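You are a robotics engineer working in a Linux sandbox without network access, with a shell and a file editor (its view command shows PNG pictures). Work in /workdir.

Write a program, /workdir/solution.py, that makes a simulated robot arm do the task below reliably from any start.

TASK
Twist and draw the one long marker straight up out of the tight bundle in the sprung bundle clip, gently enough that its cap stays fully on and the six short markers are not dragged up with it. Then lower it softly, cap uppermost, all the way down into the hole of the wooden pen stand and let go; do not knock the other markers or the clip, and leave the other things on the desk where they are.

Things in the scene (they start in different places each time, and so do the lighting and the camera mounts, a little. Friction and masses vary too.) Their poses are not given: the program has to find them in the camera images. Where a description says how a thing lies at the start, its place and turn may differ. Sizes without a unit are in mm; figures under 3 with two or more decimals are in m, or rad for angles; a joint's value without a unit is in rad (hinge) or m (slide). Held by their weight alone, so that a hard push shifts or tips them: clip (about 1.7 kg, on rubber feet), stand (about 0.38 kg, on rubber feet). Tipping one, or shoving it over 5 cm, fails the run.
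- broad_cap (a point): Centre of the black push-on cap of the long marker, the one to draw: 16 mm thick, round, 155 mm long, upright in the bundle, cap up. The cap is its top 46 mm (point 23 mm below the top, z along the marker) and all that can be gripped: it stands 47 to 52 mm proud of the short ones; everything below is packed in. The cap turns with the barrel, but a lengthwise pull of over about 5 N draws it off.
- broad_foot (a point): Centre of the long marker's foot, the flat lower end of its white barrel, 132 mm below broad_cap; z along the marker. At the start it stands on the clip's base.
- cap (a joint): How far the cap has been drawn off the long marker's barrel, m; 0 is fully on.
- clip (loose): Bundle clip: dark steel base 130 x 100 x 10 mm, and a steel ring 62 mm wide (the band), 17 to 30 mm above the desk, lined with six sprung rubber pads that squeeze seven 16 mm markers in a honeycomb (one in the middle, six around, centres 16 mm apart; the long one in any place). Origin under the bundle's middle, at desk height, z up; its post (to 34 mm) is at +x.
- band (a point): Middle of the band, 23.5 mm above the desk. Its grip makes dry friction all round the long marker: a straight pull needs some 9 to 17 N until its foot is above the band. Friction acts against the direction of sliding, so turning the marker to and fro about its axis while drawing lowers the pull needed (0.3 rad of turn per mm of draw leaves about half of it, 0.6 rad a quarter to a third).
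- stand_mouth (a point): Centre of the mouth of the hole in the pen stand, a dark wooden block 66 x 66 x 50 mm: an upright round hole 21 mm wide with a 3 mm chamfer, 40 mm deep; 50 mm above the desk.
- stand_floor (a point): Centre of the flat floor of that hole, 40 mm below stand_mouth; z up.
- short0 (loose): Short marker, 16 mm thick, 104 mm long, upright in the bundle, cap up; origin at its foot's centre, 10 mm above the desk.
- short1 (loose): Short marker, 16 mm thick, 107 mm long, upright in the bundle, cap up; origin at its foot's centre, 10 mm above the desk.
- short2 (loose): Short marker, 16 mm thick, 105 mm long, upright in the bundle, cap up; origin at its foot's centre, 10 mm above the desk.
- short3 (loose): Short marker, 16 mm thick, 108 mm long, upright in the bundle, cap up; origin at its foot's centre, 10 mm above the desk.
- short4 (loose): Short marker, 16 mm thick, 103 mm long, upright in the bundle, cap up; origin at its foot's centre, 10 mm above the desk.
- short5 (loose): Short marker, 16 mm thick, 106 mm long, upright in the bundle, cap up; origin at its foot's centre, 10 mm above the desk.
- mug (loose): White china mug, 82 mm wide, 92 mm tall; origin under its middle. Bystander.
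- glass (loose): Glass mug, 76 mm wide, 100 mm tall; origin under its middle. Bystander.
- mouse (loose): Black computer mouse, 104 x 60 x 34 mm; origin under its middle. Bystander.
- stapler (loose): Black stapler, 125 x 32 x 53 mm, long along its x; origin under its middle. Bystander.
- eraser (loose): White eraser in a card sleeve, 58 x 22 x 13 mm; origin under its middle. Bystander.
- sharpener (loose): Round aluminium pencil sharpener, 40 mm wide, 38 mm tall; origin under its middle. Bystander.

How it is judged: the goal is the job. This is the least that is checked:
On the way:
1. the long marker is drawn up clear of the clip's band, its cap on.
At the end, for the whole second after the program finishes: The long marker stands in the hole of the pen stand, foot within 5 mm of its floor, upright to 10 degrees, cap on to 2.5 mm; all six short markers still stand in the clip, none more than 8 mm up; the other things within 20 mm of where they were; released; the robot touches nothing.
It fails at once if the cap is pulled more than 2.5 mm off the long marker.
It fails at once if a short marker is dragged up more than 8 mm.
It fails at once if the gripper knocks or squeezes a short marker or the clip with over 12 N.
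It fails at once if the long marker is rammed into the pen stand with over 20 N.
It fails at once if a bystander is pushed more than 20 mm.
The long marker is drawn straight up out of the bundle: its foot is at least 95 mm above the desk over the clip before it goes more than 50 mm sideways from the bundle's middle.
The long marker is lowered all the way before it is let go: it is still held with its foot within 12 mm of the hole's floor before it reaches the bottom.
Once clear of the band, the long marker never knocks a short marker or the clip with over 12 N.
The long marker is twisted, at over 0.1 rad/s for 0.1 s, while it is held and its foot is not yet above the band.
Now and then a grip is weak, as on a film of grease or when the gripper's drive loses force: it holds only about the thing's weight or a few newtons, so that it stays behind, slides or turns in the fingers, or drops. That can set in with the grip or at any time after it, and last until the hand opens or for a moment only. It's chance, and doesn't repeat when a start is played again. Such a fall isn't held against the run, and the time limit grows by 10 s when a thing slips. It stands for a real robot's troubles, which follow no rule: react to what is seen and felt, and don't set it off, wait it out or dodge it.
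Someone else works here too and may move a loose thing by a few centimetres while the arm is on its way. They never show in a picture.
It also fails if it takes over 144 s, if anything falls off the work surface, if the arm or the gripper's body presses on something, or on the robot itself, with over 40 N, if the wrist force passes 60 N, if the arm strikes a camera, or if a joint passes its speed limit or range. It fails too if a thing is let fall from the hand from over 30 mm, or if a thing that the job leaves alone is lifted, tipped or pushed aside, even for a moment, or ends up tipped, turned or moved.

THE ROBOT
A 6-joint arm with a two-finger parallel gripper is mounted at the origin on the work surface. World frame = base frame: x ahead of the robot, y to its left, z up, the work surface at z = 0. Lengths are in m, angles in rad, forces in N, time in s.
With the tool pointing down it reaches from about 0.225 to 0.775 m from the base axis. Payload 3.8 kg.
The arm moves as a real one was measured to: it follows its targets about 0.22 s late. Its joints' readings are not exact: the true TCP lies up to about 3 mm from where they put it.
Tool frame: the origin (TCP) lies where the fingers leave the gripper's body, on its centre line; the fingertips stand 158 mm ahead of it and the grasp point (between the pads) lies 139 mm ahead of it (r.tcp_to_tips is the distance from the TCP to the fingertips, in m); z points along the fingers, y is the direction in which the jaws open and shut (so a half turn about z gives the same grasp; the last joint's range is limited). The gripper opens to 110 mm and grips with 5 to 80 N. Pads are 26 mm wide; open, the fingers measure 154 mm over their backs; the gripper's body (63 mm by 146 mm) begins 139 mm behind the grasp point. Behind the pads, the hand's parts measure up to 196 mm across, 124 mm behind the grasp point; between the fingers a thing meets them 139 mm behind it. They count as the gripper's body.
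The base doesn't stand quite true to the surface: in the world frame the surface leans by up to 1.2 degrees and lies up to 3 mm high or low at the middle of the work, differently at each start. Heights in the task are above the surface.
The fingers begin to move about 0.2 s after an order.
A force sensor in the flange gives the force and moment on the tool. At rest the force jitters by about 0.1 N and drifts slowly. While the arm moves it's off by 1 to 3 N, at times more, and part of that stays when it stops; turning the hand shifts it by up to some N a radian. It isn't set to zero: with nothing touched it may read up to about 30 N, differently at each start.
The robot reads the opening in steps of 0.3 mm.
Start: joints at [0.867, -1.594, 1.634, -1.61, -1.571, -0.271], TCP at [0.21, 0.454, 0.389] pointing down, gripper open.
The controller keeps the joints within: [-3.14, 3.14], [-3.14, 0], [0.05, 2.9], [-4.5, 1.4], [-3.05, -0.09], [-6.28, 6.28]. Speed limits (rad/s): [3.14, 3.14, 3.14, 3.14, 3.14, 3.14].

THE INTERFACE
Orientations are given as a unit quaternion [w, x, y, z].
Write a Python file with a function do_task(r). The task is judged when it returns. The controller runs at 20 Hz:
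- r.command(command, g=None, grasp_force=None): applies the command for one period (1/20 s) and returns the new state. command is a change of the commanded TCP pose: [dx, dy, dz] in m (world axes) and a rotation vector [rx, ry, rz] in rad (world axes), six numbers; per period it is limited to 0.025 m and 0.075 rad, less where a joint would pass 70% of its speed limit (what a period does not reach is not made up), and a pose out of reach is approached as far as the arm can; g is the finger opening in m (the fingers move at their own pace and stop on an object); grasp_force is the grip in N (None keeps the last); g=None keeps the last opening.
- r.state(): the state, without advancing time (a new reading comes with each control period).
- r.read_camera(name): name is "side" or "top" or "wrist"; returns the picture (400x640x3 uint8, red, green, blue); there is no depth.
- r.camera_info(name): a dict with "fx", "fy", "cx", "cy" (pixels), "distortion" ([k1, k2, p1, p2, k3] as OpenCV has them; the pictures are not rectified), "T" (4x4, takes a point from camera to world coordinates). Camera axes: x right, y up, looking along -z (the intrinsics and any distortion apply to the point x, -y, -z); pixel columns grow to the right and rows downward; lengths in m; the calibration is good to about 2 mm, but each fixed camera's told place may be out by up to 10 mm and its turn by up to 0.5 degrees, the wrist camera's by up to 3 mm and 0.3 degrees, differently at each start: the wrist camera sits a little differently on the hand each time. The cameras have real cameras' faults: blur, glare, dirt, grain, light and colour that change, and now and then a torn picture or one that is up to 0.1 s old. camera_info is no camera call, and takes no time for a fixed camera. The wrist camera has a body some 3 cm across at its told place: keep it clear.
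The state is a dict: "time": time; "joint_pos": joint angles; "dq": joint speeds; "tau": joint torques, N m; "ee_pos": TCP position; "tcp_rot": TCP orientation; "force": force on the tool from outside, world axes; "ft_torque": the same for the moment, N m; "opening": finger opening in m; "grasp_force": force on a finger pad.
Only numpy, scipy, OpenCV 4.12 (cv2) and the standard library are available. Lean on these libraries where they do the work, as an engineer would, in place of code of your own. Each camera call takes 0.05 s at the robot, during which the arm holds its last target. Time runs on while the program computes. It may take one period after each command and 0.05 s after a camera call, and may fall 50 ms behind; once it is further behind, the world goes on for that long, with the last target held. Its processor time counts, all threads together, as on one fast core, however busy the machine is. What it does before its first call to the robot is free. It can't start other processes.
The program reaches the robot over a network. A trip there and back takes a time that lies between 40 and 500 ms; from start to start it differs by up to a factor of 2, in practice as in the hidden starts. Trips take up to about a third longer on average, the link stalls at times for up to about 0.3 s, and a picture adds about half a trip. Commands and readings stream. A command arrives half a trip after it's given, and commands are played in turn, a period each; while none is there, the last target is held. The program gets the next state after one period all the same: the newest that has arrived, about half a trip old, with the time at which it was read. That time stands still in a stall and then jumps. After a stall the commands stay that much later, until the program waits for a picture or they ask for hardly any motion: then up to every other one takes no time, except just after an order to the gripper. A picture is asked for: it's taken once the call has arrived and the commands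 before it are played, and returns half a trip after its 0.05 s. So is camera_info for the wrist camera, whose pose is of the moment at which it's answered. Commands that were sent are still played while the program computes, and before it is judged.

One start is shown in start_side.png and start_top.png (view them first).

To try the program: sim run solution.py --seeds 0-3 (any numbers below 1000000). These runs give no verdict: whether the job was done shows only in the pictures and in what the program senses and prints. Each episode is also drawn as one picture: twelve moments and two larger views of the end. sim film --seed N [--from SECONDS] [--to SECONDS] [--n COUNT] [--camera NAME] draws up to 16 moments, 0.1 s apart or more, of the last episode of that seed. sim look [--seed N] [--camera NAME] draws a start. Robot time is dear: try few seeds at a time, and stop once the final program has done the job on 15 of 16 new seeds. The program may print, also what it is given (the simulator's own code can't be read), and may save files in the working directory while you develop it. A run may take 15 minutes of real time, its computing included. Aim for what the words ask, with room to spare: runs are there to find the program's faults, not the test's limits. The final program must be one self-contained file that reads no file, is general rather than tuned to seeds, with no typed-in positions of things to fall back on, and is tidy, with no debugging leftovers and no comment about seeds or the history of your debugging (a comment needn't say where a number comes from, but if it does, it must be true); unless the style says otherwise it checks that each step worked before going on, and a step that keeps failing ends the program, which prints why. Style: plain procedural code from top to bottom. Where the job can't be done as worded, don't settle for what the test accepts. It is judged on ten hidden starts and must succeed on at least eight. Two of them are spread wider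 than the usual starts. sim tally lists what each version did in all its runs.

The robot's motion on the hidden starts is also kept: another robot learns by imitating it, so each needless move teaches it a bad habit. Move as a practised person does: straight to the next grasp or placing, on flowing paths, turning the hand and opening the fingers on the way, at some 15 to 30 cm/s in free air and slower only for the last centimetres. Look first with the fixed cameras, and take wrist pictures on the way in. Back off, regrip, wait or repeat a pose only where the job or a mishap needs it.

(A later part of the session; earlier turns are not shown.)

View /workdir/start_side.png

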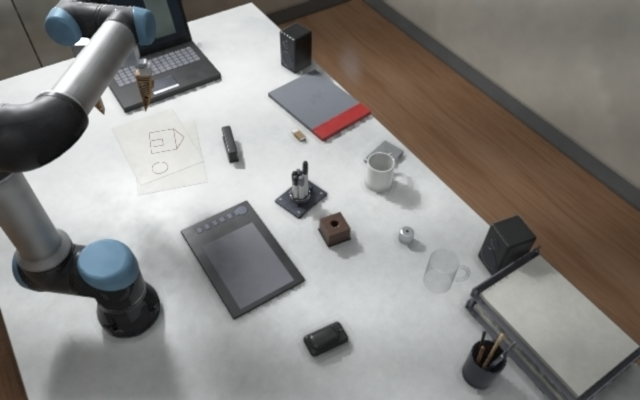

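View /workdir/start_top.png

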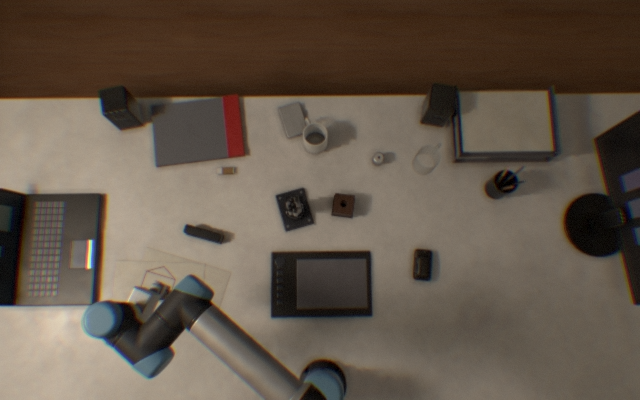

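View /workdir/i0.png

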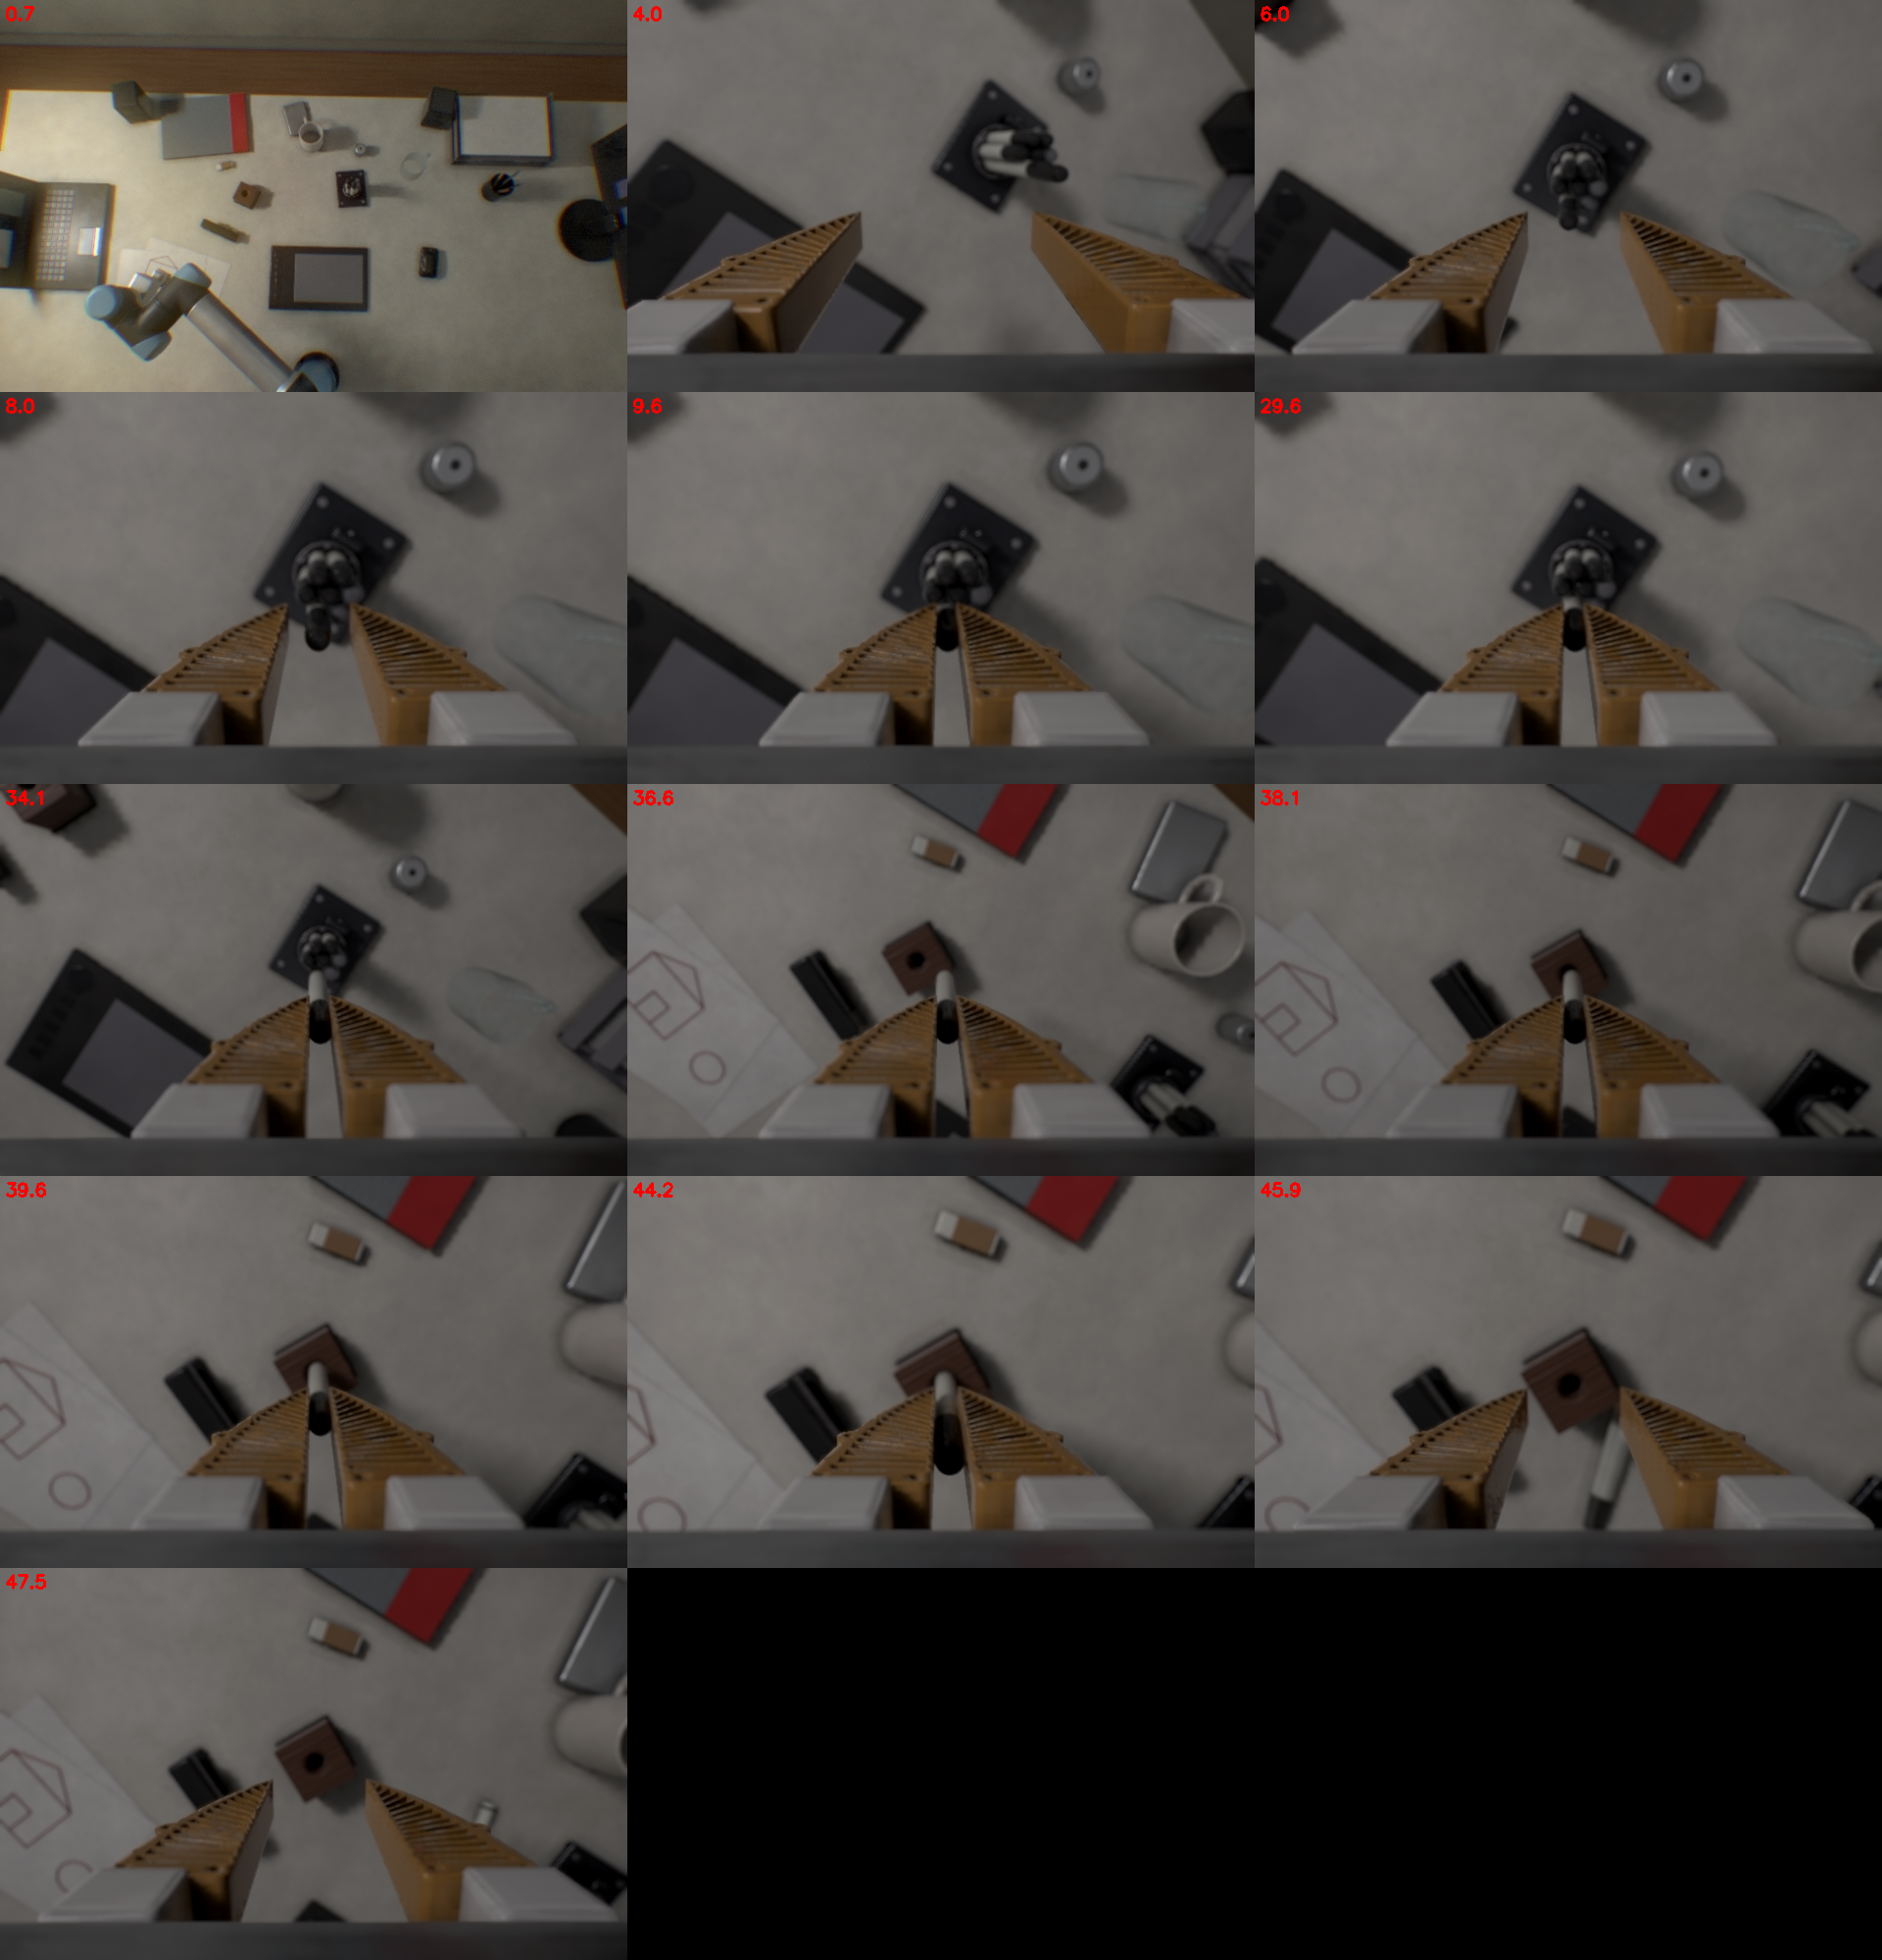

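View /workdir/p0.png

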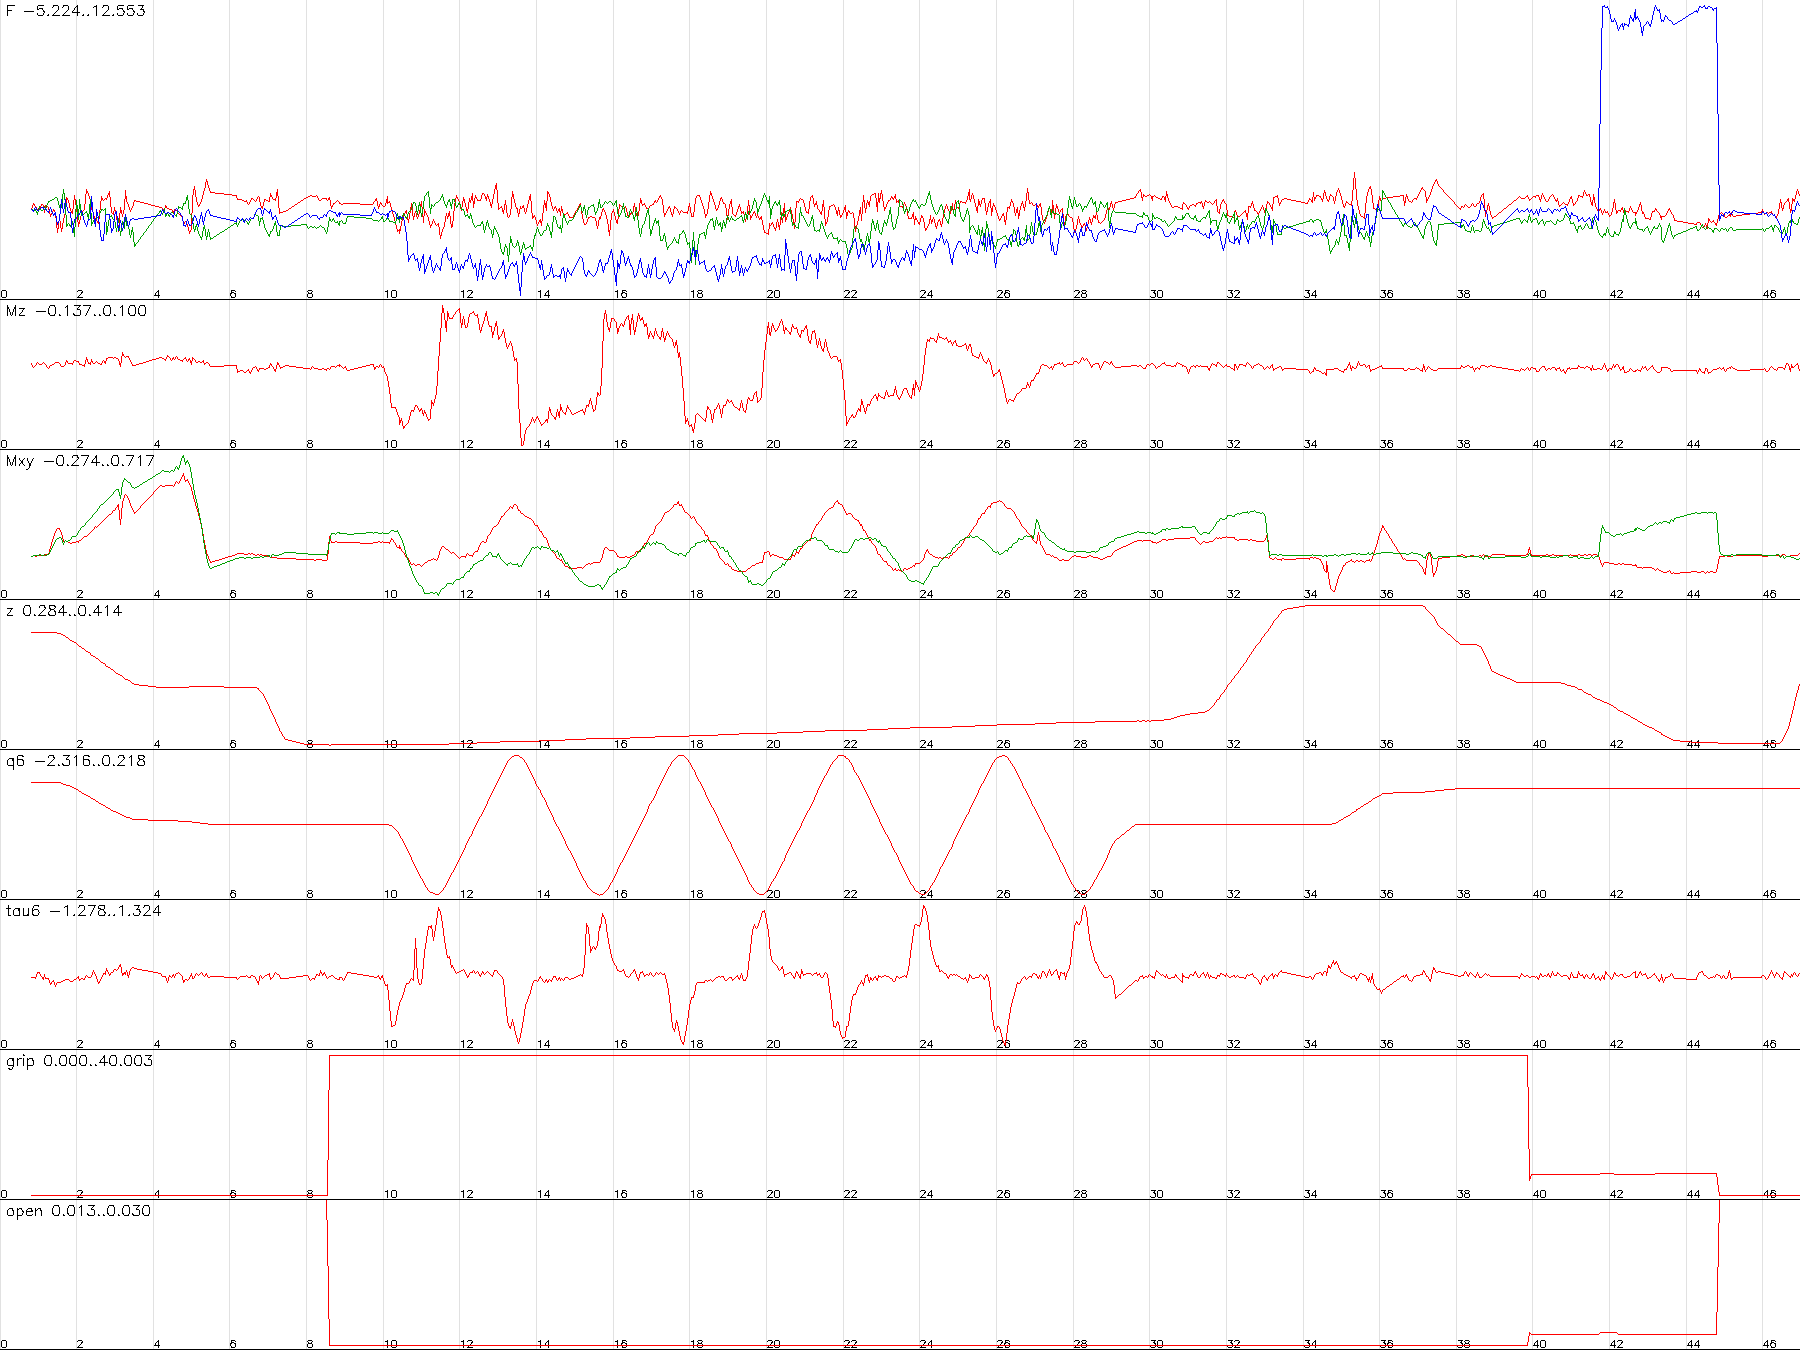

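```bash
cd /workdir; cat > v5.py <<'E'
import pickle,cv2,numpy as np
rows=[]
for k in (0,1,2):
    D=pickle.load(open(f'logs/{k:03d}.pkl','rb'));row=[]
    for j in (4,5,7,9,12):
        p=D['P'][j][1][135:275,275:375]
        p=(255*(p/255.)**.6).astype(np.uint8)
        row.append(cv2.resize(p[...,::-1],None,fx=4,fy=4,interpolation=cv2.INTER_CUBIC))
    rows.append(np.hstack(row))
cv2.imwrite('m0.png',np.vstack(rows))
a=cv2.imread('pics/film_10_3.png');b=cv2.imread('pics/film_10_4.png')
cv2.imwrite('m1.png',cv2.resize(np.hstack([a[820:980,220:380],b[820:980,220:380],a[830:990,850:1010]]),None,fx=4,fy=4,interpolation=cv2.INTER_CUBIC))
E
python3 v5.py
```

View /workdir/m0.png

View /workdir/m1.png

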